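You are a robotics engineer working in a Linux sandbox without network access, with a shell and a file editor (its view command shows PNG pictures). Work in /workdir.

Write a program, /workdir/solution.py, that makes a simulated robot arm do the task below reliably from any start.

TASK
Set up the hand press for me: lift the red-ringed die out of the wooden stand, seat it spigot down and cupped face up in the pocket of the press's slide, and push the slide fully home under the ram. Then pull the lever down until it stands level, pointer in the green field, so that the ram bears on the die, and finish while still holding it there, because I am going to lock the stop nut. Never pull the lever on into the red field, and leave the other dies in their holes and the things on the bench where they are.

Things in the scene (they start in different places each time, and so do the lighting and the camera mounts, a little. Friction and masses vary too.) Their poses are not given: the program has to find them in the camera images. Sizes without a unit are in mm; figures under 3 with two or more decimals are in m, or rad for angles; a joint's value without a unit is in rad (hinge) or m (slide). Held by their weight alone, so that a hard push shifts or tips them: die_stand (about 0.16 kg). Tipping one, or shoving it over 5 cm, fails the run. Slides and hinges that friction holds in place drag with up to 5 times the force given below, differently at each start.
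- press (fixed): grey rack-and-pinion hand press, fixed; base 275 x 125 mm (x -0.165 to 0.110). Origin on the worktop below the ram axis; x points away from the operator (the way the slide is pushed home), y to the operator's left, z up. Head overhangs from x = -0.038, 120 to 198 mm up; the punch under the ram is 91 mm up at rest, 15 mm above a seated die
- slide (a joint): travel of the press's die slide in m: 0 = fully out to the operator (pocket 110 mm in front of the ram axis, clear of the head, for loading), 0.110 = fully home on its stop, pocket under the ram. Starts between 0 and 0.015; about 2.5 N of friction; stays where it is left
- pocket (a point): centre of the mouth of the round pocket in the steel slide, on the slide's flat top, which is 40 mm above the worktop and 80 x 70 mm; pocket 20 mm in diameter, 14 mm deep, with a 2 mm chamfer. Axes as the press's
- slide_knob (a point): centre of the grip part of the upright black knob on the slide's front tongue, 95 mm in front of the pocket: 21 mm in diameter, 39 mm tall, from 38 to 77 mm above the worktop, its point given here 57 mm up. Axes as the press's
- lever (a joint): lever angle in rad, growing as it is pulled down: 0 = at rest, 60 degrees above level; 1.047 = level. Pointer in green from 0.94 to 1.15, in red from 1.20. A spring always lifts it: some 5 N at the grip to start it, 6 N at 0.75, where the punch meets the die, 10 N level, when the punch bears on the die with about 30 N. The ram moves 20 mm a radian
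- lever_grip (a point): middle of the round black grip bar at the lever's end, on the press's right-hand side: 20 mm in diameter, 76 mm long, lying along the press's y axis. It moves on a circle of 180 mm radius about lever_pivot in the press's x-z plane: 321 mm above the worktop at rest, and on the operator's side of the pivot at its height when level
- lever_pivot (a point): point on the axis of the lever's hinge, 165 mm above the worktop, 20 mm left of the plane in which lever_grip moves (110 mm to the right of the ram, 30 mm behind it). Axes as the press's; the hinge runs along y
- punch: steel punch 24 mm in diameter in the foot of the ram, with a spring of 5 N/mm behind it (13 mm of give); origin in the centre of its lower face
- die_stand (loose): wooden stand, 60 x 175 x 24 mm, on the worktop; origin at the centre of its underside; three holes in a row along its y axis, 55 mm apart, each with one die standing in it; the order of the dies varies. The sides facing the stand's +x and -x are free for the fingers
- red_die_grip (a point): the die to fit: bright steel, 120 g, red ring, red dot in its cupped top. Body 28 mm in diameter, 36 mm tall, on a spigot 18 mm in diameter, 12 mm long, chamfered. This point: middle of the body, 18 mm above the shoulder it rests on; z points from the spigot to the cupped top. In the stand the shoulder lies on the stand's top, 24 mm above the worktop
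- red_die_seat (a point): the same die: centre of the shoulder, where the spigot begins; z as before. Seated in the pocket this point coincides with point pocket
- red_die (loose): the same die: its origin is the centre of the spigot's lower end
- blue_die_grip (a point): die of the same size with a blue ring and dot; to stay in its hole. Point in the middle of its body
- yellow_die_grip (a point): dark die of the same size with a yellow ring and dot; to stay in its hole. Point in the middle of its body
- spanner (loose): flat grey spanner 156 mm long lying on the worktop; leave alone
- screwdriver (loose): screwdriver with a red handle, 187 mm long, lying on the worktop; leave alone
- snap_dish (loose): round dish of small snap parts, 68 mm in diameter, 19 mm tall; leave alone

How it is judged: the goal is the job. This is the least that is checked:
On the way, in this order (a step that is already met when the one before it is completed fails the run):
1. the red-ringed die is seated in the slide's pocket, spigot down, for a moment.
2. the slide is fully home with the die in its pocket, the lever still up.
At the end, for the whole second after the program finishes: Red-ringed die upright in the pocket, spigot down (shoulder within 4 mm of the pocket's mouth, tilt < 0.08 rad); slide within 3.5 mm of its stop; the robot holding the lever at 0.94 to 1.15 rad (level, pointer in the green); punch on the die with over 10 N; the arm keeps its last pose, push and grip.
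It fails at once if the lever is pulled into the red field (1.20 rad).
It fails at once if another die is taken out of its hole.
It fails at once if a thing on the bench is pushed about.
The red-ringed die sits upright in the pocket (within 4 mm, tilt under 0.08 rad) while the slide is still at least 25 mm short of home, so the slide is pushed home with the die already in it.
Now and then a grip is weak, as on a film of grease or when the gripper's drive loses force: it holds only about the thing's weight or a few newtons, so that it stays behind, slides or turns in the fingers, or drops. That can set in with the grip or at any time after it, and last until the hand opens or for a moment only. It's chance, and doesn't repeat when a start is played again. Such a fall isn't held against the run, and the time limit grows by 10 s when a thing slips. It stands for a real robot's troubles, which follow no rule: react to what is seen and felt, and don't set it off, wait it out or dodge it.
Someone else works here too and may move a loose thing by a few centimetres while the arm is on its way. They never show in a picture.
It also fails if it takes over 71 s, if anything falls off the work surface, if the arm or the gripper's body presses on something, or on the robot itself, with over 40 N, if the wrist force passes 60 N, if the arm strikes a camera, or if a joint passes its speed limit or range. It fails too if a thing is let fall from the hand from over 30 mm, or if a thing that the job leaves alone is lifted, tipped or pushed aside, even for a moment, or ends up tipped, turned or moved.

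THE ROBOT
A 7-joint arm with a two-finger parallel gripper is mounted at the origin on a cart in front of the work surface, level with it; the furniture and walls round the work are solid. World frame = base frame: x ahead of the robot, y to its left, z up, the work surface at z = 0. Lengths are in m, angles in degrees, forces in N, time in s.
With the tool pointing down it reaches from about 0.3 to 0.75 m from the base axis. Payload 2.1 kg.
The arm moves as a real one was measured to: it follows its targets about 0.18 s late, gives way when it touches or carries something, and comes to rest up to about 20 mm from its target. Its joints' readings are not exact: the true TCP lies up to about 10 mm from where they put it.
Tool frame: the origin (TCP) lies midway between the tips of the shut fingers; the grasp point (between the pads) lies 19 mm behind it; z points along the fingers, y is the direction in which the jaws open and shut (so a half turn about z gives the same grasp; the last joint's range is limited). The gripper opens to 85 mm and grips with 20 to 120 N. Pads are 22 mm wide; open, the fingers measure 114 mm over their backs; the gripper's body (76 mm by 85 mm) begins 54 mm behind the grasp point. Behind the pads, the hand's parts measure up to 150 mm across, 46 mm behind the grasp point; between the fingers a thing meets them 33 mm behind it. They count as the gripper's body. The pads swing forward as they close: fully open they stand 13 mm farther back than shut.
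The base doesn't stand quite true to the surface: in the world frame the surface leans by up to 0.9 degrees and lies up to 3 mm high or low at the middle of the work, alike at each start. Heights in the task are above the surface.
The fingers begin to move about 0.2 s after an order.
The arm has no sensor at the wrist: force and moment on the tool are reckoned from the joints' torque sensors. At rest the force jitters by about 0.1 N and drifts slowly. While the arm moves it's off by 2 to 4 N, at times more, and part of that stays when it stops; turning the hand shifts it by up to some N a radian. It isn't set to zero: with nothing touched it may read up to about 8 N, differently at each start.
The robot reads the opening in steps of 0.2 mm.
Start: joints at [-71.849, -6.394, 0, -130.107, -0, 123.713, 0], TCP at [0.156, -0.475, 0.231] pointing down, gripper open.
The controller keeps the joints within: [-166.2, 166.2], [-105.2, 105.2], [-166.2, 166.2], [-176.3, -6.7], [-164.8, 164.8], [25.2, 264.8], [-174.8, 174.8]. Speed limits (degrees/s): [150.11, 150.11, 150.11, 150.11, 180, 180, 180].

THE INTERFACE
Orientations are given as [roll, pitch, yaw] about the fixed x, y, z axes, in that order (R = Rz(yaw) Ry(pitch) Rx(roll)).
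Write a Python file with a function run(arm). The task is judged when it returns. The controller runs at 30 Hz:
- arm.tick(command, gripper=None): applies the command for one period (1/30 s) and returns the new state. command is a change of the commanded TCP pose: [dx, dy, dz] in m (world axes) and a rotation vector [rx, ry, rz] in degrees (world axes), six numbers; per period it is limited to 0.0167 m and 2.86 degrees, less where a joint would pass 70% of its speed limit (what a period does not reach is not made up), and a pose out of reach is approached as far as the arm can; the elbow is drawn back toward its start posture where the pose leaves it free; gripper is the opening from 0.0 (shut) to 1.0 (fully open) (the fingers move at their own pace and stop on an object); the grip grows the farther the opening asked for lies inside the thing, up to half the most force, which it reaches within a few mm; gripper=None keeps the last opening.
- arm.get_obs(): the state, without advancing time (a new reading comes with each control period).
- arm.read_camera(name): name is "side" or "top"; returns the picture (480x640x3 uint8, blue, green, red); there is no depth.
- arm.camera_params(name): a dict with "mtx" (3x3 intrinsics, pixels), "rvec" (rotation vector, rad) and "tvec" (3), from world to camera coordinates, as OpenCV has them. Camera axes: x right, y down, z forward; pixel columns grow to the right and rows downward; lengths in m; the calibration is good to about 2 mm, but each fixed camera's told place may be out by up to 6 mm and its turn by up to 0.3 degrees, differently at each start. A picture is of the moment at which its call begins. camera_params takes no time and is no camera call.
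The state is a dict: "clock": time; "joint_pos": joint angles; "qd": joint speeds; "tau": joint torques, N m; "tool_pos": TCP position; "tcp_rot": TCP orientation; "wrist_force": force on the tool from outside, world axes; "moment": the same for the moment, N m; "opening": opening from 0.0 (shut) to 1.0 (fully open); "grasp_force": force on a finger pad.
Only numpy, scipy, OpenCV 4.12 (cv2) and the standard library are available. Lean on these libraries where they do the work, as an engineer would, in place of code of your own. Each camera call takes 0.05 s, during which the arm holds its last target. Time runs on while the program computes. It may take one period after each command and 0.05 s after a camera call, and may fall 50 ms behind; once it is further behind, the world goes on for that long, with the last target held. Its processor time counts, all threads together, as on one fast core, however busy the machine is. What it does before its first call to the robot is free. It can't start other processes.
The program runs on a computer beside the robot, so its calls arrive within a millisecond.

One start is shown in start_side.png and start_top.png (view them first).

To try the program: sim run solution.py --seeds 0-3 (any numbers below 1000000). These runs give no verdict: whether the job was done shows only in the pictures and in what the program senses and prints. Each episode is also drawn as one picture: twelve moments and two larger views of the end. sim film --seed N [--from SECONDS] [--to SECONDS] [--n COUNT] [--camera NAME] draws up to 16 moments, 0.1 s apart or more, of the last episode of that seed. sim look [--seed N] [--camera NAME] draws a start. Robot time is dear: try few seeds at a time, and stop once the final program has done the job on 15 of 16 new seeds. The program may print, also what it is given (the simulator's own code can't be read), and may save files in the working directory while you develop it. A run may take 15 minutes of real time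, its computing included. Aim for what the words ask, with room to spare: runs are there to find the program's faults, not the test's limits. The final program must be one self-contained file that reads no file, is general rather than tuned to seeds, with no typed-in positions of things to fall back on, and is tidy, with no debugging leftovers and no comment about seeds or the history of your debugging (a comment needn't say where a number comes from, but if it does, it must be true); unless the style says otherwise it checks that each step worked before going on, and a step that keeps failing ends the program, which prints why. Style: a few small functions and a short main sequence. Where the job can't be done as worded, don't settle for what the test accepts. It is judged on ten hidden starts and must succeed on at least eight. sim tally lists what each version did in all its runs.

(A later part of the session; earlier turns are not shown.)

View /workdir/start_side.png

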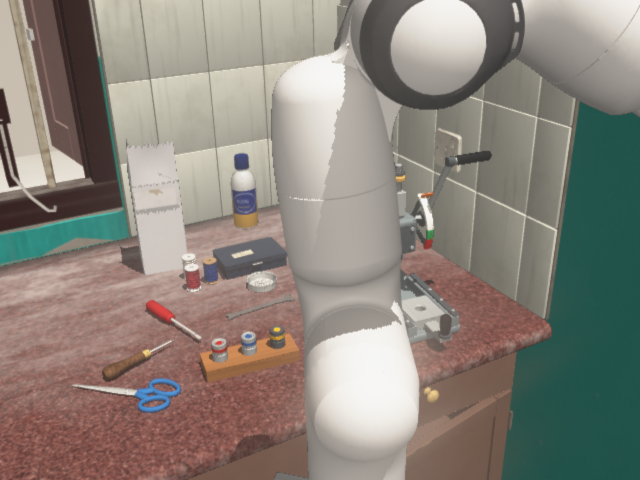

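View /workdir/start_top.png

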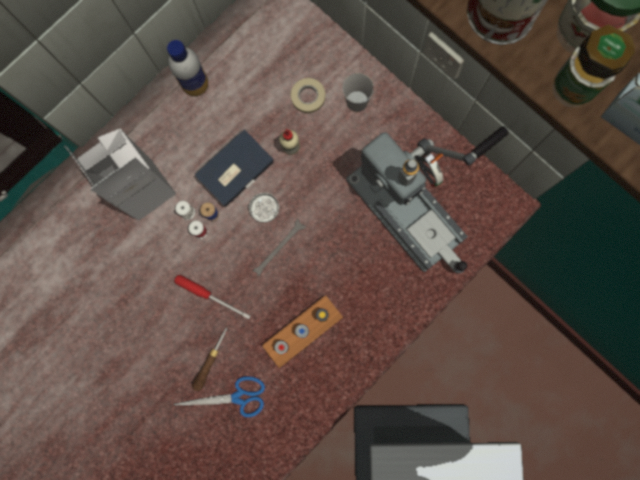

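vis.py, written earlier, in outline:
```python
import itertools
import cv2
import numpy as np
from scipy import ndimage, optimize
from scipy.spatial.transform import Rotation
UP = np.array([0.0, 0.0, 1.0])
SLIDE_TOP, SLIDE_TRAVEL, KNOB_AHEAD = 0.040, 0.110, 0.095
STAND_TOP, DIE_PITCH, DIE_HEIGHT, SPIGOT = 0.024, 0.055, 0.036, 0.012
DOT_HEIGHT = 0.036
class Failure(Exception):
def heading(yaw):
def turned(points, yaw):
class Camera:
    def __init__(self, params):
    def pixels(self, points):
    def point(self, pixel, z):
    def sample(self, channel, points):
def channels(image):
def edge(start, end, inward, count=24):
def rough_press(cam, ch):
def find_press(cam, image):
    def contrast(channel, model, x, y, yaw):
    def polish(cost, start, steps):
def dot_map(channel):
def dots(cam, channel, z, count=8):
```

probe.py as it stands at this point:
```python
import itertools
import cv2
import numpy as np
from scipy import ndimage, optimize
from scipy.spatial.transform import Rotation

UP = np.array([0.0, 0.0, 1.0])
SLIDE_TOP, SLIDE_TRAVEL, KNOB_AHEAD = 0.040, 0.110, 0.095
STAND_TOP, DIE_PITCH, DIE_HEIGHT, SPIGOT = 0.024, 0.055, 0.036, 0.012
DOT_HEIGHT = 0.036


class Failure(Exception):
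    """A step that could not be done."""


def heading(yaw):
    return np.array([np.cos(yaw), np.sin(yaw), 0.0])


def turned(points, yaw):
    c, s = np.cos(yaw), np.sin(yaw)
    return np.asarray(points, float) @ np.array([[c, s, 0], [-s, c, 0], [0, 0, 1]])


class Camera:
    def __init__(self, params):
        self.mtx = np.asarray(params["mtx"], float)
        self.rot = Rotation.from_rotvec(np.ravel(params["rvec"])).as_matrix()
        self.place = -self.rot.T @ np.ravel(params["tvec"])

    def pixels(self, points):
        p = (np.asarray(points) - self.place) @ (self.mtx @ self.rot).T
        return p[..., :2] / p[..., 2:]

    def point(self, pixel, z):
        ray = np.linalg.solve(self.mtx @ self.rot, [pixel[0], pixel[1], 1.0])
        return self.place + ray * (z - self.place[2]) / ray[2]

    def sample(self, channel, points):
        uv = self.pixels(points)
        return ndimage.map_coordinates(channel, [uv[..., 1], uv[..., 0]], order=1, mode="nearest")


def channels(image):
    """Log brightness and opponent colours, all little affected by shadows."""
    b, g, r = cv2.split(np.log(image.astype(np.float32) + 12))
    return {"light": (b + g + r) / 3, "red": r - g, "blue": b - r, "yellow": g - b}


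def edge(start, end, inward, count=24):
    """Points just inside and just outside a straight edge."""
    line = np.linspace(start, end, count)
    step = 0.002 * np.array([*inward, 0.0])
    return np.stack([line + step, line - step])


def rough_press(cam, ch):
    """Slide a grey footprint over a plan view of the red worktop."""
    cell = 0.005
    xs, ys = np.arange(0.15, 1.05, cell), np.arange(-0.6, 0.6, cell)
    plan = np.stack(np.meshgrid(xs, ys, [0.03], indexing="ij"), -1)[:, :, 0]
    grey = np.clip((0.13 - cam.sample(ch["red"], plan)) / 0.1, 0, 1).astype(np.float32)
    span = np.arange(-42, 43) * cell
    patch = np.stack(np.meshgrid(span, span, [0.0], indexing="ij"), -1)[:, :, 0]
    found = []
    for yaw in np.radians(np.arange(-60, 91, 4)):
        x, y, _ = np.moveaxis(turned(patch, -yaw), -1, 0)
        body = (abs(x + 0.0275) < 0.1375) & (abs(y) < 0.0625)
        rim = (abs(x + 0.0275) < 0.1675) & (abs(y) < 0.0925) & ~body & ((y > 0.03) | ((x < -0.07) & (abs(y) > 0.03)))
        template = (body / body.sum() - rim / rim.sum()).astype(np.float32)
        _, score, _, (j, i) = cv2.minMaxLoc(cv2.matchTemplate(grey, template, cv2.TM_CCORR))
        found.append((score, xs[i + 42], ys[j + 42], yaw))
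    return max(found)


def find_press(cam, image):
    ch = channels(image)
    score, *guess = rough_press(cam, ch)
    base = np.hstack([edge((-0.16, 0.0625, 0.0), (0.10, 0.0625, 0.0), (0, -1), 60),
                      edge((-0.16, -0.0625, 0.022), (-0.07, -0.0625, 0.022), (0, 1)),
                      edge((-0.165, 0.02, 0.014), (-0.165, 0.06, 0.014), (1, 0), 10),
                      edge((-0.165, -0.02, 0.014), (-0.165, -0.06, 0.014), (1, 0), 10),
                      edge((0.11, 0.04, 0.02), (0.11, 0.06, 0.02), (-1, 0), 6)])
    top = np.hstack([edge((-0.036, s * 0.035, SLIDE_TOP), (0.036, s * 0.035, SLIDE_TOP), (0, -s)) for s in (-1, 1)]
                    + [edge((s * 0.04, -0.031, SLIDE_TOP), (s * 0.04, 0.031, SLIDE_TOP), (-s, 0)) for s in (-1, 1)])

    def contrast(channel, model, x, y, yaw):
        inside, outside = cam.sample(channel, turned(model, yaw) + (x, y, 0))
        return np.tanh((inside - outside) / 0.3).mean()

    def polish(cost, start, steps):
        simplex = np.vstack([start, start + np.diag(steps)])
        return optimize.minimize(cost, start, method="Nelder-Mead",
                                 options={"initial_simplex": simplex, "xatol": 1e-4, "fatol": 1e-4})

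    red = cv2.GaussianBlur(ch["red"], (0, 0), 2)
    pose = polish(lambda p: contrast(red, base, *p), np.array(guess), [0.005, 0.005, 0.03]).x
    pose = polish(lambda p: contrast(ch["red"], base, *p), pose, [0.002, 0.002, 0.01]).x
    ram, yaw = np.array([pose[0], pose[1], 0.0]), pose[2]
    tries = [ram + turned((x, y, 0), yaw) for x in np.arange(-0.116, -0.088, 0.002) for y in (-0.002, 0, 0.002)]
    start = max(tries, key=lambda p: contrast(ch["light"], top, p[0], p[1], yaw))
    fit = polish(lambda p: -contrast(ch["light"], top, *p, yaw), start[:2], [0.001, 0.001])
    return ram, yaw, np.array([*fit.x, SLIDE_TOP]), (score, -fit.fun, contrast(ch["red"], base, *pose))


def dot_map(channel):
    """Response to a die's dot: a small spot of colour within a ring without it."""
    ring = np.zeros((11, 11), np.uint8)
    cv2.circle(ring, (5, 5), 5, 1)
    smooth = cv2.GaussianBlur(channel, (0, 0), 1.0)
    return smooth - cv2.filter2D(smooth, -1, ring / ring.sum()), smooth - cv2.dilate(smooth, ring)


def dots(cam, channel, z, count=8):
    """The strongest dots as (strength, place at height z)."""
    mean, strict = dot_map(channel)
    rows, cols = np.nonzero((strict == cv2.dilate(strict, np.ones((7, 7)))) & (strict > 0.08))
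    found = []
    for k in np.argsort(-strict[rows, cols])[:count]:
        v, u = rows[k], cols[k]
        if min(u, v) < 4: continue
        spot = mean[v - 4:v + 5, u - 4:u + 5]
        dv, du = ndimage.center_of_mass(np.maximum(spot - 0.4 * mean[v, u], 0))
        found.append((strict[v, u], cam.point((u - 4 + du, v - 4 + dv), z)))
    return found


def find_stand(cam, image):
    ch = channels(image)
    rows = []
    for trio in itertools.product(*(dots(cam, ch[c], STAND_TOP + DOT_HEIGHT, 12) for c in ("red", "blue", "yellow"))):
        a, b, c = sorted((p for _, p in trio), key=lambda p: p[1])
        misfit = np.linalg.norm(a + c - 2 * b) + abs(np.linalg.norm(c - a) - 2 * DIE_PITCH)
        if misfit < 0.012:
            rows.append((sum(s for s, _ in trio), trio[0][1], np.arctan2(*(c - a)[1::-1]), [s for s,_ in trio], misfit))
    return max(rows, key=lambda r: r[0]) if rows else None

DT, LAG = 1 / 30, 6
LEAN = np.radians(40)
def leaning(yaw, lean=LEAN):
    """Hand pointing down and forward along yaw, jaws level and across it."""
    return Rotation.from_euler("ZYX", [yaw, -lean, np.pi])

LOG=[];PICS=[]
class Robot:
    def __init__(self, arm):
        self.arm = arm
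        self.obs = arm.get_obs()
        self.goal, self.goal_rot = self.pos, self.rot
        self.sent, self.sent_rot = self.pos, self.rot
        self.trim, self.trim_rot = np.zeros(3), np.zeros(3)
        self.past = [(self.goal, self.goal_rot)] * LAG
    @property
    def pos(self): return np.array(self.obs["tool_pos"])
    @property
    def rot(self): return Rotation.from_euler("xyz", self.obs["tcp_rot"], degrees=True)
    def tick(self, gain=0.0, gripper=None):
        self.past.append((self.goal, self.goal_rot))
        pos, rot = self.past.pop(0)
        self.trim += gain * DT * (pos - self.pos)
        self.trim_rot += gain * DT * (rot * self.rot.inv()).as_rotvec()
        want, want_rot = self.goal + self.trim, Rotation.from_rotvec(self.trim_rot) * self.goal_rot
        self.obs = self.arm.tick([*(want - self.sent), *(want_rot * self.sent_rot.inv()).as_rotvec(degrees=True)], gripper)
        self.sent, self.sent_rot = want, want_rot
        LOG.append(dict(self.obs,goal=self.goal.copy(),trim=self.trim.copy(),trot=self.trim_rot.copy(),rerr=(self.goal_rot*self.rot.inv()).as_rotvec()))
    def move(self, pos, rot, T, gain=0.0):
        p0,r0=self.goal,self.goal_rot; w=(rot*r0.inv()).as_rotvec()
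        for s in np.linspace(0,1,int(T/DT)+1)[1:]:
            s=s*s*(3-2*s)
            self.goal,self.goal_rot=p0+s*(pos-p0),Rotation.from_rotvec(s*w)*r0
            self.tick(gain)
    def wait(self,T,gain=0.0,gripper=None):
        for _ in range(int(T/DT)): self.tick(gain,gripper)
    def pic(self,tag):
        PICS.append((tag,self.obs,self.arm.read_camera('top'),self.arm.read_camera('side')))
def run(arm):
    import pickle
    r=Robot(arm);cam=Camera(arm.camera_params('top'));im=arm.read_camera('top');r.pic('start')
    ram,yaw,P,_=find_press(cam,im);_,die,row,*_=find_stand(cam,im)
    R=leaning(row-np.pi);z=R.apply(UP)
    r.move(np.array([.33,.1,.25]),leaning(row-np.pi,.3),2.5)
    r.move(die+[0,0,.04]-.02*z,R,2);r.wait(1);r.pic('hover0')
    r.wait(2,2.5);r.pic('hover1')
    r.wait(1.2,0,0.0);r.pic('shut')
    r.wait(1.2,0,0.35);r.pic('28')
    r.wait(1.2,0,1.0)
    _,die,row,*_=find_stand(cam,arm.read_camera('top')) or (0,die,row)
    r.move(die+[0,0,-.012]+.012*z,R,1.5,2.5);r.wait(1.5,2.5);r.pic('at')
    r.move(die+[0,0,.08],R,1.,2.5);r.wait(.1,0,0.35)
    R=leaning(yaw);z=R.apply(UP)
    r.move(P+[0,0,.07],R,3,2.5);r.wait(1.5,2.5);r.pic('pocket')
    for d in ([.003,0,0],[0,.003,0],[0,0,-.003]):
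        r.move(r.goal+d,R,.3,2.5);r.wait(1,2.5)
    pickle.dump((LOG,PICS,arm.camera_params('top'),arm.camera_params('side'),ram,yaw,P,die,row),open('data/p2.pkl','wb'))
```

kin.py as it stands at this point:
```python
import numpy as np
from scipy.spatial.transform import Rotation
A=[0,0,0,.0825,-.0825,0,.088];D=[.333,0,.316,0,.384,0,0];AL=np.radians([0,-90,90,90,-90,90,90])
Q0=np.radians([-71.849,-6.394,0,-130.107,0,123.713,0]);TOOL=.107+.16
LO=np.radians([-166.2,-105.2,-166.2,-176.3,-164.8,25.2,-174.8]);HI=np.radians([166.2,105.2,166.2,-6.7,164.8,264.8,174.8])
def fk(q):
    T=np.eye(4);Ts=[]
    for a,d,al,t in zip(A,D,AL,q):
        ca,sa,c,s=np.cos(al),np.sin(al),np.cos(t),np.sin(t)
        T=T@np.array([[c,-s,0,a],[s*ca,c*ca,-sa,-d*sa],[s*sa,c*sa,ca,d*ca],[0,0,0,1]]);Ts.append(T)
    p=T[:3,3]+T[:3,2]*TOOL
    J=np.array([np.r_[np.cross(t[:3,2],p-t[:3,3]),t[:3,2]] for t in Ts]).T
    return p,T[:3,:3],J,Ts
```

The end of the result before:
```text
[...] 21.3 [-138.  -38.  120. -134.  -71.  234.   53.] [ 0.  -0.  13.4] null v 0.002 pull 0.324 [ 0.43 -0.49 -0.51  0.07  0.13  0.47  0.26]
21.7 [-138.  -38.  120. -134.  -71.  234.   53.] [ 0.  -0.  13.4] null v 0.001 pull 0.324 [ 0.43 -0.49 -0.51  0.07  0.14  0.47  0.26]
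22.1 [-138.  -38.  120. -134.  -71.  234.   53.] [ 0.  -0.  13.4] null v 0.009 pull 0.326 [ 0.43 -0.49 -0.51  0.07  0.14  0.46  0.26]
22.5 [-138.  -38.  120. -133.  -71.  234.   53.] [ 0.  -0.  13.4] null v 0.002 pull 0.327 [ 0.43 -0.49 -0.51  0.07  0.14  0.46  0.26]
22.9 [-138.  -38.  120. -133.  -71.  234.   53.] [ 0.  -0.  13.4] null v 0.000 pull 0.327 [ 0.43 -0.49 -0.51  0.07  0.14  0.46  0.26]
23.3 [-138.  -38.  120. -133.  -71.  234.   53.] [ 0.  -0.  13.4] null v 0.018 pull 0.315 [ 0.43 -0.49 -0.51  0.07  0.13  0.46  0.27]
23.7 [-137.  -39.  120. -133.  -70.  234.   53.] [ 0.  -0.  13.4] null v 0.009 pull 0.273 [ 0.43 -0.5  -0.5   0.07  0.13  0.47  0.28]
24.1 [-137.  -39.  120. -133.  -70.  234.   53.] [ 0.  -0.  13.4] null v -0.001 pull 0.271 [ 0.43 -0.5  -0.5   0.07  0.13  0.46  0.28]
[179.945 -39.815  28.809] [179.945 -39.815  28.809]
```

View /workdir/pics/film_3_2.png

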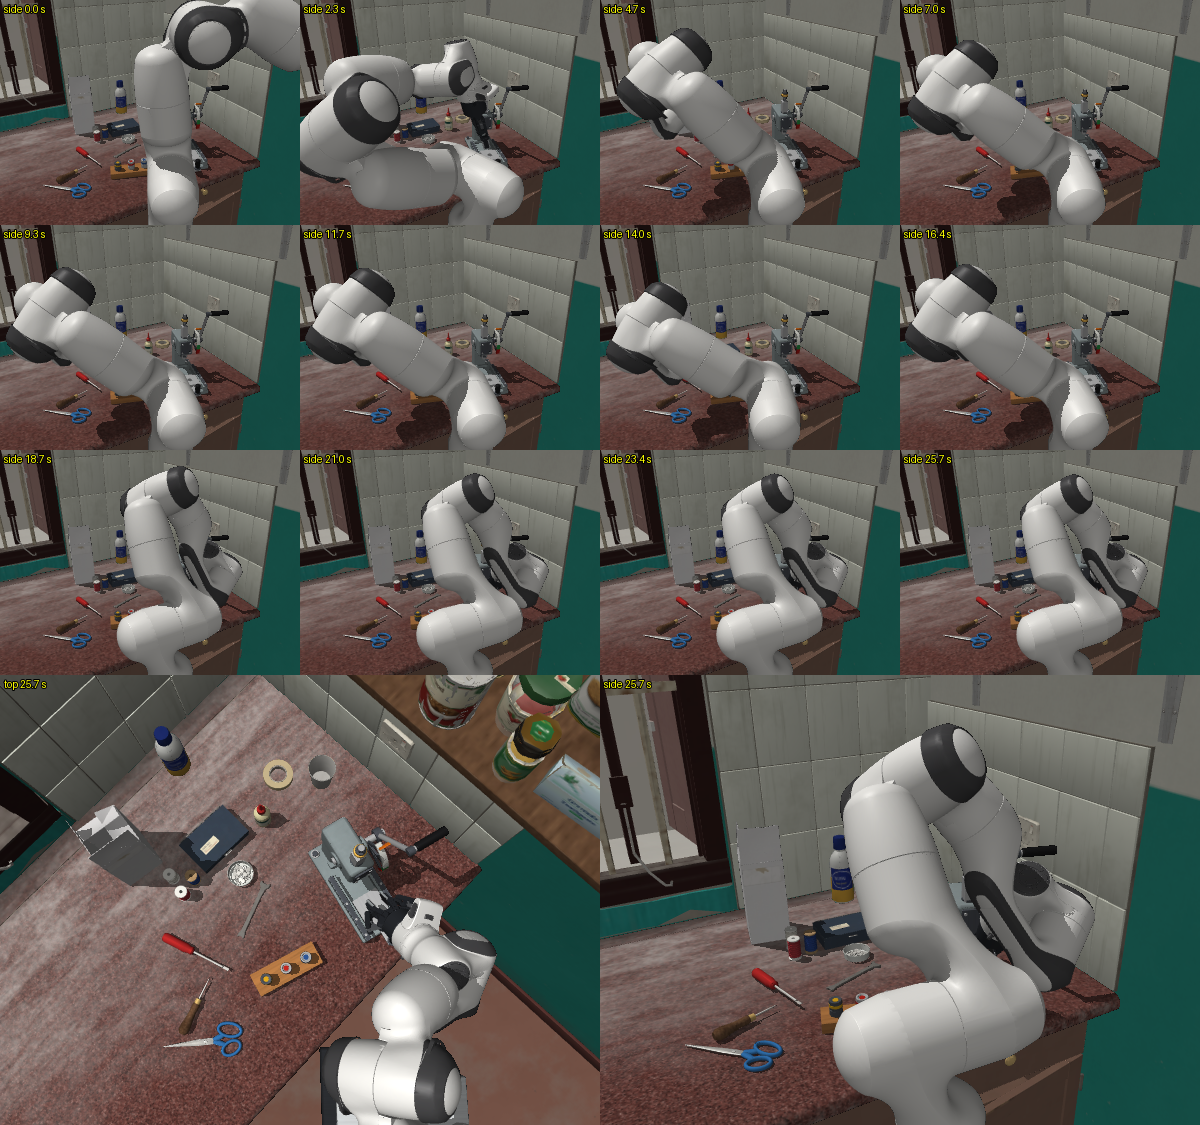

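```bash
cd /workdir; sed -i 's/TOOL=.107+.16/TOOL=.107+.1734/' kin.py; python3 -c "
from kin import *;import pickle
np.set_printoptions(precision=3,suppress=True,linewidth=200)
L=pickle.load(open('data/p2.pkl','rb'))[0]
Q=np.radians([l['joint_pos'] for l in L]);X=[];Y=[]
for i in range(3,len(L)-3):
    p,R,J,Ts=fk(Q[i]);n=np.linalg.svd(J)[2][-1];n*=np.sign(n[0])
    dq=(Q[i+3]-Q[i-3])/(L[i+3]['clock']-L[i-3]['clock'])
    X.append(n*(Q0-Q[i]));Y.append(n@dq)
X=np.array(X);Y=np.array(Y)
for sl in (slice(None),slice(0,330),slice(0,120),slice(140,330)):
  w=np.linalg.lstsq(X[sl],Y[sl],rcond=None)[0];print(w,np.std(X[sl]@w-Y[sl]),np.std(Y[sl]))
for i in range(0,len(X),12): print(i,X[i],Y[i].round(3))
"
```

```text
[-0.114 -0.427  0.404  0.537  0.829  0.773 -0.306] 0.064132700344267 0.1269860914025602
[-1.938 -2.98  -0.146 55.238  3.954 25.275 -0.791] 0.04898137304625712 0.16193830630166137
[-1.507  1.034 -0.804 44.804  2.676  3.452 -0.133] 0.01510117595880379 0.22526883187047939
[  1.778   2.039   2.32   31.718  -4.296 -29.313  -0.729] 0.0030031700769647374 0.030237796090435136
0 [-0. -0.  0.  0. -0. -0. -0.] -0.001
12 [-0.01   0.     0.012  0.    -0.     0.    -0.001] 0.014
24 [-0.065  0.007  0.059 -0.001  0.012 -0.    -0.026] 0.06
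36 [-0.166  0.06   0.131 -0.008  0.073  0.001 -0.119] 0.062
48 [-0.293  0.211  0.23  -0.023  0.173  0.022 -0.268] 0.002
60 [-0.351  0.348  0.289 -0.028  0.229  0.035 -0.393] 0.196
72 [-0.384  0.352  0.304 -0.022  0.215  0.032 -0.481] 0.486
84 [-0.421  0.284  0.331 -0.016  0.167  0.014 -0.535] 0.526
96 [-0.398  0.231  0.389 -0.009  0.102 -0.002 -0.642] 0.521
108 [-0.211  0.194  0.386  0.002 -0.032  0.002 -0.849] 0.32
120 [-0.063 -0.185  0.384 -0.001  0.087 -0.006  0.936] -0.229
132 [-0.042 -0.241  0.614  0.     0.03  -0.002  0.885] 0.204
144 [-0.039 -0.275  0.592  0.     0.002 -0.     0.89 ] 0.083
156 [-0.037 -0.284  0.577 -0.    -0.016  0.001  0.883] 0.093
168 [-0.037 -0.296  0.559 -0.    -0.031  0.001  0.877] 0.062
180 [-0.037 -0.308  0.557 -0.001 -0.039  0.001  0.865] 0.07
192 [-0.037 -0.317  0.545 -0.001 -0.049  0.002  0.861] 0.057
204 [-0.037 -0.324  0.533 -0.001 -0.057  0.002  0.858] 0.042
216 [-0.038 -0.328  0.525 -0.001 -0.063  0.002  0.856] 0.031
228 [-0.038 -0.332  0.518 -0.001 -0.068  0.002  0.855] 0.018
240 [-0.038 -0.335  0.514 -0.001 -0.071  0.002  0.853] 0.018
252 [-0.038 -0.337  0.51  -0.001 -0.074  0.002  0.852] 0.014
264 [-0.038 -0.339  0.508 -0.001 -0.076  0.002  0.851] 0.008
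276 [-0.038 -0.34   0.506 -0.002 -0.078  0.002  0.851] 0.009
288 [-0.038 -0.341  0.504 -0.002 -0.079  0.002  0.85 ] 0.007
300 [-0.038 -0.342  0.503 -0.002 -0.08   0.002  0.85 ] 0.004
312 [-0.038 -0.342  0.502 -0.002 -0.081  0.002  0.85 ] 0.004
324 [-0.038 -0.343  0.501 -0.002 -0.081  0.002  0.849] 0.003
336 [-0.038 -0.343  0.5   -0.002 -0.082  0.003  0.849] 0.021
348 [-0.037 -0.352  0.505 -0.002 -0.096  0.003  0.846] 0.031
360 [-0.023 -0.35   0.516 -0.002 -0.123  0.011  0.848] 0.009
372 [-0.012 -0.345  0.512 -0.002 -0.143  0.017  0.853] 0.005
384 [-0.01  -0.344  0.512 -0.002 -0.148  0.019  0.854] 0.004
396 [-0.01  -0.344  0.512 -0.002 -0.149  0.019  0.853] 0.003
408 [-0.01  -0.344  0.512 -0.002 -0.149  0.019  0.853] 0.002
420 [-0.01  -0.344  0.512 -0.002 -0.15   0.019  0.853] 0.001
432 [-0.014 -0.351  0.488 -0.002 -0.15   0.019  0.849] 0.139
444 [-0.035 -0.367  0.431 -0.002 -0.118  0.006  0.837] -0.033
456 [-0.038 -0.355  0.398 -0.001 -0.092  0.001  0.837] -0.03
468 [-0.038 -0.346  0.346 -0.001 -0.073  0.004  0.837] -0.01
480 [-0.03  -0.274  0.11   0.    -0.017  0.003  0.841] -0.099
492 [-0.011 -0.132 -0.148 -0.007  0.106 -0.025  0.814] -0.144
504 [-0.001  0.013 -0.233 -0.026  0.28  -0.006  0.752] -0.014
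516 [ 0.072 -0.108  0.51   0.046 -0.385 -0.234 -0.62 ] -0.031
528 [ 0.443 -0.141  1.075  0.026 -0.168 -0.589 -0.386] -0.111
540 [ 0.547 -0.214  1.149  0.008  0.085 -0.791 -0.254] 0.146
552 [ 0.537 -0.261  1.12   0.004  0.153 -0.861 -0.237] 0.037
564 [ 0.531 -0.265  1.107  0.004  0.163 -0.874 -0.234] 0.034
576 [ 0.517 -0.269  1.087  0.004  0.169 -0.885 -0.237] 0.056
588 [ 0.502 -0.274  1.066  0.004  0.168 -0.894 -0.242] 0.014
600 [ 0.501 -0.274  1.063  0.004  0.167 -0.895 -0.243] 0.002
612 [ 0.501 -0.274  1.063  0.004  0.167 -0.895 -0.243] 0.002
624 [ 0.501 -0.274  1.063  0.004  0.168 -0.895 -0.243] 0.001
636 [ 0.5   -0.274  1.065  0.004  0.169 -0.895 -0.243] 0.009
648 [ 0.498 -0.274  1.067  0.004  0.17  -0.894 -0.244] 0.002
660 [ 0.498 -0.274  1.067  0.004  0.17  -0.894 -0.244] 0.0
672 [ 0.496 -0.275  1.064  0.004  0.166 -0.893 -0.248] 0.018
684 [ 0.49  -0.283  1.055  0.004  0.159 -0.895 -0.257] 0.009
696 [ 0.49  -0.284  1.055  0.004  0.159 -0.895 -0.257] -0.001
```

```bash
cd /workdir; cat > fitn.py <<'E'
from kin import *;import pickle
np.set_printoptions(precision=3,suppress=True,linewidth=200)
L=pickle.load(open('data/p2.pkl','rb'))[0]
Q=np.radians([l['joint_pos'] for l in L])
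P=[l['goal']+l['trim'] for l in L];RR=[(Rotation.from_rotvec(l['trot'])*Rotation.from_rotvec(l['rerr'])*Rotation.from_euler('xyz',l['tcp_rot'],degrees=True)).as_matrix() for l in L]
def sim(k,w,mode,N=600):
    q=Q0.copy();out=[]
    for i in range(N):
        for it in range(2):
            p,R,J,_=fk(q);e=np.r_[P[i]-p,Rotation.from_matrix(RR[i]@R.T).as_rotvec()]
            Ji=np.linalg.pinv(J);d=Ji@e
            if it==0:
                m=np.linalg.norm(np.r_[P[i]-P[i-1]]) if i else 0
                g={0:1,1:m>1e-7,2:m/.005}[mode]
                d+=k*g*(np.eye(7)-Ji@J)@(w*(Q0-q))
            q=q+d
        out.append(q)
    return np.array(out)
for w in ([1]*7,[1,1,1,1,1,1,0],[0,1,1,1,1,1,0],[0,0,1,0,0,0,0],[0,1,1,1,0,0,0],[1,1,1,1,0,0,0]):
  for mode in (0,1,2):
    for k in (0,.003,.01,.03,.1):
        if k==0 and (mode or sum(w)<7): continue
        S=sim(k,np.array(w),mode);e=np.degrees(S-Q[6:606]);print(w,mode,k,np.sqrt((e[:130]**2).mean()).round(1),np.sqrt((e**2).mean()).round(1),e[300].round(),e[-1].round())
E
python3 fitn.py | sort -t']' -k2 | awk '{print}' | sort -k11 -n | head -20
```

```text
[0, 1, 1, 1, 1, 1, 0] 2 0.01 3.4 2.2 [-1.  2.  1.  1. -3. -1.  1.] [-2.  3.  2. -0. -2. -2.  0.]
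[1, 1, 1, 1, 1, 1, 0] 1 0.03 2.0 2.3 [ 0. -1. -1.  1.  1. -1. -1.] [ 5. -6. -7.  1.  1.  7.  5.]
[1, 1, 1, 1, 1, 1, 0] 0 0.03 2.0 2.4 [ 0. -1. -1.  1.  1. -1. -2.] [ 5. -6. -7.  1.  1.  7.  5.]
[0, 1, 1, 1, 1, 1, 0] 0 0.01 4.1 2.6 [ 1. -2. -1.  1.  2. -1. -2.] [ 0.  1. -0. -0. -1. -0.  1.]
[0, 1, 1, 1, 1, 1, 0] 1 0.01 4.1 2.6 [ 0. -2. -1.  1.  1. -1. -2.] [ 0.  1. -0. -0. -1. -0.  1.]
[1, 1, 1, 1, 1, 1, 0] 2 0.03 2.8 2.6 [-3.  5.  3.  1. -6. -1.  4.] [ 3. -3. -4.  0.  0.  3.  3.]
[0, 1, 1, 1, 0, 0, 0] 2 0.01 5.1 3.6 [ 1. -3. -2.  1.  3. -2. -3.] [-0.  1.  0. -0. -1. -1.  1.]
[1, 1, 1, 1, 1, 1, 0] 2 0.1 5.8 3.6 [-1.  2.  1.  1. -4. -1.  2.] [ 5. -6. -6.  1.  1.  6.  5.]
[1, 1, 1, 1, 0, 0, 0] 2 0.03 4.2 3.7 [-0.  0. -0.  1. -1. -1. -0.] [  8. -12. -10.   1.   3.  11.   7.]
[1, 1, 1, 1, 1, 1, 0] 1 0.1 5.4 3.7 [ 0. -1. -1.  1.  1. -1. -2.] [ 5. -6. -6.  1.  1.  6.  5.]
[1, 1, 1, 1, 1, 1, 0] 0 0.1 5.4 3.8 [ 0. -1. -1.  1.  1. -1. -2.] [ 5. -6. -6.  1.  1.  6.  5.]
[1, 1, 1, 1, 1, 1, 0] 0 0.01 6.8 4.2 [ 1. -2. -1.  1.  2. -1. -2.] [ 4. -5. -5.  1.  1.  5.  4.]
[1, 1, 1, 1, 1, 1, 0] 1 0.01 6.8 4.5 [ 1. -3. -2.  1.  4. -2. -4.] [ 4. -5. -5.  1.  1.  5.  4.]
[1, 1, 1, 1, 1, 1, 0] 2 0.01 6.3 4.5 [ 2. -5. -3.  1.  6. -2. -5.] [-1.  2.  2. -0. -1. -2.  0.]
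[0, 0, 1, 0, 0, 0, 0] 2 0.03 3.2 4.7 [-2.  4.  2.  1. -6. -1.  3.] [ 5. -7. -7.  1.  1.  7.  5.]
[0, 1, 1, 1, 0, 0, 0] 1 0.01 6.2 5.3 [ 2. -6. -3.  1.  7. -2. -6.] [ 7. -9. -8.  1.  2.  9.  6.]
[0, 1, 1, 1, 0, 0, 0] 0 0.01 6.2 5.4 [ 2. -6. -3.  1.  7. -2. -6.] [ 7. -9. -8.  1.  2.  9.  6.]
[1, 1, 1, 1, 0, 0, 0] 1 0.03 4.4 5.9 [ 1. -4. -2.  1.  4. -2. -4.] [ 12. -25. -17.   3.   8.  22.  14.]
[1, 1, 1, 1, 0, 0, 0] 0 0.03 4.4 6.1 [ 2. -5. -3.  1.  6. -2. -5.] [ 12. -25. -17.   3.   8.  22.  14.]
[1, 1, 1, 1, 0, 0, 0] 2 0.1 3.9 6.2 [-2.  3.  2.  1. -4. -1.  2.] [ 12. -23. -16.   3.   7.  20.  13.]
```

```bash
cd /workdir; cat > plan.py <<'E'
from kin import *;import pickle
from vis import Camera,turned,heading
np.set_printoptions(precision=3,suppress=True,linewidth=200)
L,PI,pt,ps,*_=pickle.load(open('data/p2.pkl','rb'));ct,cs=Camera(pt),Camera(ps)
W0=cs.point((562,345),0);W1=cs.point((352,202),0);wd=(W1-W0)/np.linalg.norm(W1-W0);WN=np.array([-wd[1],wd[0],0])
def onwall(c,uv,off=0):
    r=c.point(uv,0)-c.place;return c.place+r*((W0-c.place)@WN+off)/(r@WN)
def leaning(yaw,lean): return Rotation.from_euler("ZYX",[yaw,-np.radians(lean),np.pi])
class S:
    def __init__(s,k): s.q=Q0.copy();s.k=k;s.p,R,*_=fk(s.q);s.R=Rotation.from_matrix(R);s.reset()
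    def reset(s): s.m=dict(lim=999,vel=0,wall=9,z=9,zmax=0)
    def step(s,P,RR):
        q0=s.q.copy()
        for it in range(2):
            p,R,J,Ts=fk(s.q);e=np.r_[P-p,Rotation.from_matrix(RR.as_matrix()@R.T).as_rotvec()];Ji=np.linalg.pinv(J);d=Ji@e
            if it==0:d+=s.k*(np.eye(7)-Ji@J)@(np.array([1]*6+[0])*(Q0-s.q))
            s.q=s.q+d
        m=s.m;m['lim']=min(m['lim'],np.degrees(np.minimum(s.q-LO,HI-s.q)).min());m['vel']=max(m['vel'],np.degrees(abs(s.q-q0)).max()*30)
        pts=np.array([t[:3,3] for t in Ts[2:]]+[Ts[6][:3,3]-.05*Ts[6][:3,2]]);m['wall']=min(m['wall'],((pts-W0)@WN).min());m['z']=min(m['z'],pts[:,2].min());m['zmax']=max(m['zmax'],pts[2:,2].max());s.pts=pts
        s.p,s.R=P,RR
    def move(s,P,R,T,name=None,polar=False):
        p0,r0=s.p,s.R;w=(R*r0.inv()).as_rotvec();cyl=lambda p:np.array([np.hypot(*p[:2]),np.arctan2(p[1],p[0]),p[2]])
        for u in np.linspace(0,1,int(T*30)):
            u=u*u*(3-2*u);p=p0+u*(P-p0)
            if polar: c=cyl(p0)+u*(cyl(P)-cyl(p0));p=c[0]*heading(c[1])+[0,0,c[2]]
            s.step(p,Rotation.from_rotvec(u*w)*r0)
        if name: s.show(name)
    def show(s,name):
        d=ct.place-s.p;d/=np.linalg.norm(d);pp=np.vstack([np.linspace(s.pts[i],s.pts[i+1],8) for i in range(len(s.pts)-1)])
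        los=np.linalg.norm(np.cross(pp-s.p,d),axis=1).min()
        print('%-8s'%name,np.degrees(s.q).round(),{k:round(float(v),2) for k,v in s.m.items()},'los %.2f'%los,'elbow',s.pts[1].round(2),'wrist',s.pts[2].round(2));s.reset()
if __name__=='__main__':
  print(W0,W1,WN,'tiletop',onwall(cs,(598,68)),'bracket',onwall(cs,(617,62)),onwall(cs,(621,0)),'shelfedge if z=.7,.8,.9',[(ct.point((640,165),z)-W0)@WN for z in(.7,.8,.9)])
  for ram,yaw,die,row in [((.66,.11),29,(.43,.275),118),((.63,.08),45,(.35,.37),134),((.69,.17),25,(.48,.23),108),((.62,.1),25,(.36,.24),134)]:
    print();s=S(.025);yaw=np.radians(yaw);row=np.radians(row);F=lambda x,y,z:np.array([*ram,0])+turned((x,y,z),yaw);die=np.array([*die,.05])
    s.move(np.array([.52,.05,.38]),leaning(row-np.pi,10),2.5,'via',True)
    s.move(die+[0,0,.05],leaning(row-np.pi,40),2,'hover',True);s.move(die,s.R,5,'pick')
    s.move(die+[0,0,.06],s.R,1);s.move(F(-.1,0,.1),leaning(yaw,40),3,'pocket');s.move(F(-.1,0,.05),s.R,5,'seat')
    s.move(F(-.23,0,.055),s.R,3,'knob');s.move(F(-.11,0,.055),s.R,3,'home')
    def lev(a,lean,r=.18):
        e=np.radians(60-a);R=leaning(yaw,lean)*Rotation.from_euler('z',90,degrees=True)
        return F(.03-r*np.cos(e),-.13,.165+r*np.sin(e))+.019*R.apply([0,0,1]),R
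    s.move(F(-.17,0,.15),s.R,1)
    s.move(*lev(0,45,.25),3,'prelev');s.move(*lev(0,45),2,'lev')
    for a in (20,40,60): s.move(*lev(a,45+a*.5),1.2,'lev%d'%a)
E
python3 plan.py
```

```text
[ 0.659 -0.23   0.   ] [1.306 0.386 0.   ] [-0.689  0.724  0.   ] tiletop [ 0.669 -0.22   0.543] bracket [ 0.642 -0.246  0.558] [ 0.65  -0.238  0.653] shelfedge if z=.7,.8,.9 [np.float64(0.12369605494326315), np.float64(0.17708450909181941), np.float64(0.2304729632403755)]

via      [ -38.  -15.   43. -113.    1.  107.   66.] {'lim': 46.19, 'vel': 40.52, 'wall': 0.13, 'z': 0.51, 'zmax': 0.71} los 0.00 elbow [0.02 0.06 0.65] wrist [0.41 0.09 0.65]
hover    [   4.   27.   48. -121.  -58.  105.  148.] {'lim': 26.62, 'vel': 114.6, 'wall': 0.35, 'z': 0.31, 'zmax': 0.71} los 0.11 elbow [0.19 0.08 0.59] wrist [0.33 0.36 0.36]
pick     [  15.   30.   35. -121.  -59.  110.  151.] {'lim': 24.07, 'vel': 10.02, 'wall': 0.53, 'z': 0.26, 'zmax': 0.36} los 0.11 elbow [0.2  0.1  0.57] wrist [0.33 0.36 0.31]
pocket   [ -60.   33.   52. -125. -140.  185.   92.] {'lim': 7.03, 'vel': 91.79, 'wall': 0.23, 'z': 0.26, 'zmax': 0.37} los 0.17 elbow [ 0.16 -0.16  0.57] wrist [ 0.46 -0.1   0.32]
seat     [ -75.   57.   62. -132. -123.  166.   55.] {'lim': 25.79, 'vel': 50.14, 'wall': 0.23, 'z': 0.23, 'zmax': 0.35} los 0.17 elbow [ 0.14 -0.26  0.47] wrist [ 0.42 -0.11  0.23]
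knob     [-104.   59.   66. -150. -125.  166.   41.] {'lim': 25.96, 'vel': 14.18, 'wall': 0.26, 'z': 0.23, 'zmax': 0.31} los 0.19 elbow [ 0.01 -0.3   0.47] wrist [ 0.28 -0.16  0.23]
home     [ -79.   59.   64. -134. -122.  164.   52.] {'lim': 25.87, 'vel': 12.78, 'wall': 0.26, 'z': 0.23, 'zmax': 0.31} los 0.17 elbow [ 0.13 -0.27  0.47] wrist [ 0.4  -0.11  0.23]
prelev   [-107.   32.  103. -127.   -9.  156.   56.] {'lim': 24.33, 'vel': 68.38, 'wall': 0.19, 'z': 0.23, 'zmax': 0.6} los 0.19 elbow [ 0.03 -0.17  0.61] wrist [ 0.41 -0.12  0.51]
lev      [ -90.   28.   87. -126.   -1.  165.   49.] {'lim': 49.25, 'vel': 13.08, 'wall': 0.18, 'z': 0.46, 'zmax': 0.6} los 0.18 elbow [ 0.08 -0.15  0.61] wrist [ 0.44 -0.09  0.46]
lev20    [ -99.   42.   89. -140.   -3.  180.   38.] {'lim': 36.55, 'vel': 20.34, 'wall': 0.18, 'z': 0.39, 'zmax': 0.54} los 0.22 elbow [ 0.05 -0.22  0.57] wrist [ 0.38 -0.11  0.39]
lev40    [-100.   60.   79. -146.  -15.  192.   30.] {'lim': 29.9, 'vel': 22.91, 'wall': 0.2, 'z': 0.3, 'zmax': 0.46} los 0.25 elbow [ 0.03 -0.29  0.48] wrist [ 0.34 -0.13  0.3 ]
lev60    [-100.   81.   68. -145.  -29.  196.   21.] {'lim': 24.34, 'vel': 27.56, 'wall': 0.21, 'z': 0.2, 'zmax': 0.36} los 0.27 elbow [ 0.02 -0.33  0.35] wrist [ 0.32 -0.13  0.2 ]

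via      [ -37.  -17.   41. -116.    4.  110.   48.] {'lim': 46.19, 'vel': 29.63, 'wall': 0.13, 'z': 0.51, 'zmax': 0.71} los 0.01 elbow [0.01 0.06 0.65] wrist [0.4  0.08 0.65]
hover    [ -52.  -41.  113. -127.   -1.  131.  109.] {'lim': 42.64, 'vel': 97.71, 'wall': 0.35, 'z': 0.31, 'zmax': 0.71} los 0.18 elbow [-0.08  0.23  0.55] wrist [0.18 0.43 0.33]
pick     [ -54.  -50.  117. -127.    9.  136.  105.] {'lim': 49.0, 'vel': 6.27, 'wall': 0.81, 'z': 0.26, 'zmax': 0.35} los 0.19 elbow [-0.09  0.26  0.51] wrist [0.18 0.43 0.28]
pocket   [-148.  -53.  118. -122.  -78.  255.   46.] {'lim': 10.01, 'vel': 105.54, 'wall': 0.17, 'z': 0.26, 'zmax': 0.36} los 0.19 elbow [0.27 0.08 0.49] wrist [ 0.44 -0.2   0.28]
seat     [-148.  -63.  119. -121.  -69.  259.   43.] {'lim': 5.77, 'vel': 5.67, 'wall': 0.17, 'z': 0.22, 'zmax': 0.35} los 0.18 elbow [0.29 0.1  0.44] wrist [ 0.44 -0.2   0.22]
knob     [-161.  -59.  119. -131.  -77.  264.   25.] {'lim': 0.2, 'vel': 9.05, 'wall': 0.18, 'z': 0.22, 'zmax': 0.31} los 0.13 elbow [0.3  0.03 0.46] wrist [ 0.32 -0.28  0.22]
home     [-150.  -61.  120. -122.  -71.  258.   41.] {'lim': 0.6, 'vel': 8.14, 'wall': 0.18, 'z': 0.22, 'zmax': 0.31} los 0.18 elbow [0.29 0.09 0.45] wrist [ 0.43 -0.2   0.23]
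prelev   [-169.  -63.   94.  -60.  -70.  281.  183.] {'lim': -15.99, 'vel': 67.84, 'wall': 0.02, 'z': 0.23, 'zmax': 0.6} los 0.21 elbow [ 0.29 -0.03  0.47] wrist [ 0.59 -0.27  0.57]
lev      [-166.  -76.   84.  -63.  -54.  282.  185.] {'lim': -18.34, 'vel': 15.05, 'wall': 0.02, 'z': 0.41, 'zmax': 0.6} los 0.20 elbow [ 0.32 -0.01  0.42] wrist [ 0.61 -0.24  0.51]
lev20    [-163.  -79.   90.  -83.  -48.  288.  168.] {'lim': -23.45, 'vel': 27.73, 'wall': 0.02, 'z': 0.39, 'zmax': 0.54} los 0.21 elbow [0.32 0.01 0.39] wrist [ 0.55 -0.31  0.42]
lev40    [-166.  -81.  102.  -91.  -42.  291.  155.] {'lim': -26.24, 'vel': 15.9, 'wall': 0.02, 'z': 0.3, 'zmax': 0.46} los 0.22 elbow [ 0.32 -0.    0.37] wrist [ 0.5  -0.35  0.3 ]
lev60    [-170.  -89.  109.  -88.  -29.  294.  151.] {'lim': -29.31, 'vel': 15.58, 'wall': 0.02, 'z': 0.19, 'zmax': 0.36} los 0.23 elbow [ 0.33 -0.02  0.31] wrist [ 0.48 -0.36  0.19]

via      [ -38.  -13.   44. -112.   -1.  105.   78.] {'lim': 46.19, 'vel': 47.24, 'wall': 0.13, 'z': 0.51, 'zmax': 0.71} los 0.00 elbow [0.03 0.05 0.65] wrist [0.42 0.09 0.65]
hover    [   3.   29.   42. -115.  -56.  103.  147.] {'lim': 27.37, 'vel': 76.44, 'wall': 0.34, 'z': 0.31, 'zmax': 0.71} los 0.10 elbow [0.2  0.07 0.58] wrist [0.4  0.33 0.36]
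pick     [  13.   32.   31. -115.  -56.  109.  150.] {'lim': 25.26, 'vel': 8.5, 'wall': 0.52, 'z': 0.26, 'zmax': 0.36} los 0.10 elbow [0.21 0.09 0.56] wrist [0.4  0.33 0.31]
pocket   [ -47.   32.   48. -124. -130.  179.   94.] {'lim': 25.26, 'vel': 62.26, 'wall': 0.27, 'z': 0.26, 'zmax': 0.37} los 0.15 elbow [ 0.19 -0.12  0.57] wrist [ 0.48 -0.03  0.32]
seat     [ -60.   52.   60. -127. -129.  163.   75.] {'lim': 35.24, 'vel': 29.6, 'wall': 0.27, 'z': 0.25, 'zmax': 0.35} los 0.15 elbow [ 0.2  -0.2   0.49] wrist [ 0.46 -0.03  0.25]
knob     [ -89.   55.   70. -149. -138.  158.   71.] {'lim': 26.79, 'vel': 14.26, 'wall': 0.28, 'z': 0.25, 'zmax': 0.31} los 0.17 elbow [ 0.08 -0.27  0.49] wrist [ 0.33 -0.09  0.25]
home     [ -64.   54.   63. -129. -128.  161.   73.] {'lim': 27.25, 'vel': 12.47, 'wall': 0.29, 'z': 0.25, 'zmax': 0.31} los 0.16 elbow [ 0.19 -0.22  0.49] wrist [ 0.44 -0.04  0.25]
prelev   [ -99.   28.  101. -127.  -18.  161.   73.] {'lim': 32.34, 'vel': 92.88, 'wall': 0.23, 'z': 0.25, 'zmax': 0.6} los 0.17 elbow [ 0.06 -0.15  0.62] wrist [ 0.43 -0.07  0.51]
lev      [ -77.   23.   80. -125.   -5.  170.   63.] {'lim': 49.57, 'vel': 16.94, 'wall': 0.22, 'z': 0.45, 'zmax': 0.6} los 0.17 elbow [ 0.11 -0.12  0.62] wrist [ 0.46 -0.04  0.45]
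lev20    [ -87.   33.   83. -140.   -8.  190.   55.] {'lim': 36.39, 'vel': 25.52, 'wall': 0.22, 'z': 0.37, 'zmax': 0.54} los 0.21 elbow [ 0.09 -0.18  0.59] wrist [ 0.39 -0.06  0.37]
lev40    [ -82.   46.   70. -146.  -24.  208.   53.] {'lim': 30.04, 'vel': 23.96, 'wall': 0.25, 'z': 0.27, 'zmax': 0.46} los 0.24 elbow [ 0.11 -0.23  0.53] wrist [ 0.35 -0.07  0.27]
lev60    [ -75.   61.   54. -143.  -40.  223.   51.] {'lim': 30.09, 'vel': 21.2, 'wall': 0.26, 'z': 0.17, 'zmax': 0.36} los 0.26 elbow [ 0.14 -0.27  0.44] wrist [ 0.34 -0.07  0.17]

via      [ -37.  -17.   41. -116.    4.  110.   48.] {'lim': 46.19, 'vel': 29.63, 'wall': 0.13, 'z': 0.51, 'zmax': 0.71} los 0.01 elbow [0.01 0.06 0.65] wrist [0.4  0.08 0.65]
hover    [ -41.  -34.   97. -149.  -10.  145.  109.] {'lim': 26.79, 'vel': 55.24, 'wall': 0.35, 'z': 0.31, 'zmax': 0.71} los 0.17 elbow [-0.08  0.18  0.59] wrist [0.19 0.3  0.33]
pick     [ -53.  -36.  110. -148.  -11.  151.  114.] {'lim': 27.26, 'vel': 5.49, 'wall': 0.7, 'z': 0.26, 'zmax': 0.35} los 0.17 elbow [-0.06  0.21  0.57] wrist [0.2  0.29 0.29]
pocket   [-129.  -37.  114. -146.  -62.  235.   47.] {'lim': 12.07, 'vel': 69.8, 'wall': 0.31, 'z': 0.26, 'zmax': 0.36} los 0.17 elbow [0.2  0.12 0.56] wrist [ 0.35 -0.1   0.28]
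seat     [-132.  -49.  120. -144.  -53.  243.   45.] {'lim': 21.95, 'vel': 3.31, 'wall': 0.31, 'z': 0.22, 'zmax': 0.35} los 0.17 elbow [0.23 0.15 0.51] wrist [ 0.35 -0.09  0.22]
knob     [-141.  -44.  120. -164.  -53.  253.   23.] {'lim': 11.78, 'vel': 11.05, 'wall': 0.31, 'z': 0.22, 'zmax': 0.31} los 0.15 elbow [0.24 0.1  0.53] wrist [ 0.21 -0.13  0.22]
home     [-133.  -46.  121. -146.  -53.  242.   42.] {'lim': 12.1, 'vel': 10.05, 'wall': 0.32, 'z': 0.22, 'zmax': 0.31} los 0.17 elbow [0.23 0.14 0.52] wrist [ 0.34 -0.1   0.23]
prelev   [ -43.    9.   21. -101. -139.  226.  200.] {'lim': -24.84, 'vel': 87.18, 'wall': 0.15, 'z': 0.23, 'zmax': 0.6} los 0.19 elbow [ 0.11 -0.06  0.63] wrist [ 0.48 -0.2   0.59]
lev      [ -29.   14.    9. -103. -132.  220.  192.] {'lim': -24.78, 'vel': 9.45, 'wall': 0.13, 'z': 0.51, 'zmax': 0.6} los 0.18 elbow [ 0.14 -0.07  0.62] wrist [ 0.5  -0.19  0.52]
lev20    [ -46.   11.   15. -130.  -93.  220.  141.] {'lim': -17.06, 'vel': 68.39, 'wall': 0.13, 'z': 0.39, 'zmax': 0.54} los 0.22 elbow [ 0.11 -0.08  0.63] wrist [ 0.38 -0.23  0.39]
lev40    [ -56.   21.   21. -143.  -70.  231.  104.] {'lim': 33.13, 'vel': 48.27, 'wall': 0.19, 'z': 0.26, 'zmax': 0.46} los 0.25 elbow [ 0.13 -0.14  0.6 ] wrist [ 0.31 -0.21  0.26]
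lev60    [ -64.   42.   27. -143.  -64.  239.   80.] {'lim': 25.29, 'vel': 30.71, 'wall': 0.25, 'z': 0.15, 'zmax': 0.36} los 0.27 elbow [ 0.15 -0.22  0.52] wrist [ 0.28 -0.18  0.15]
```

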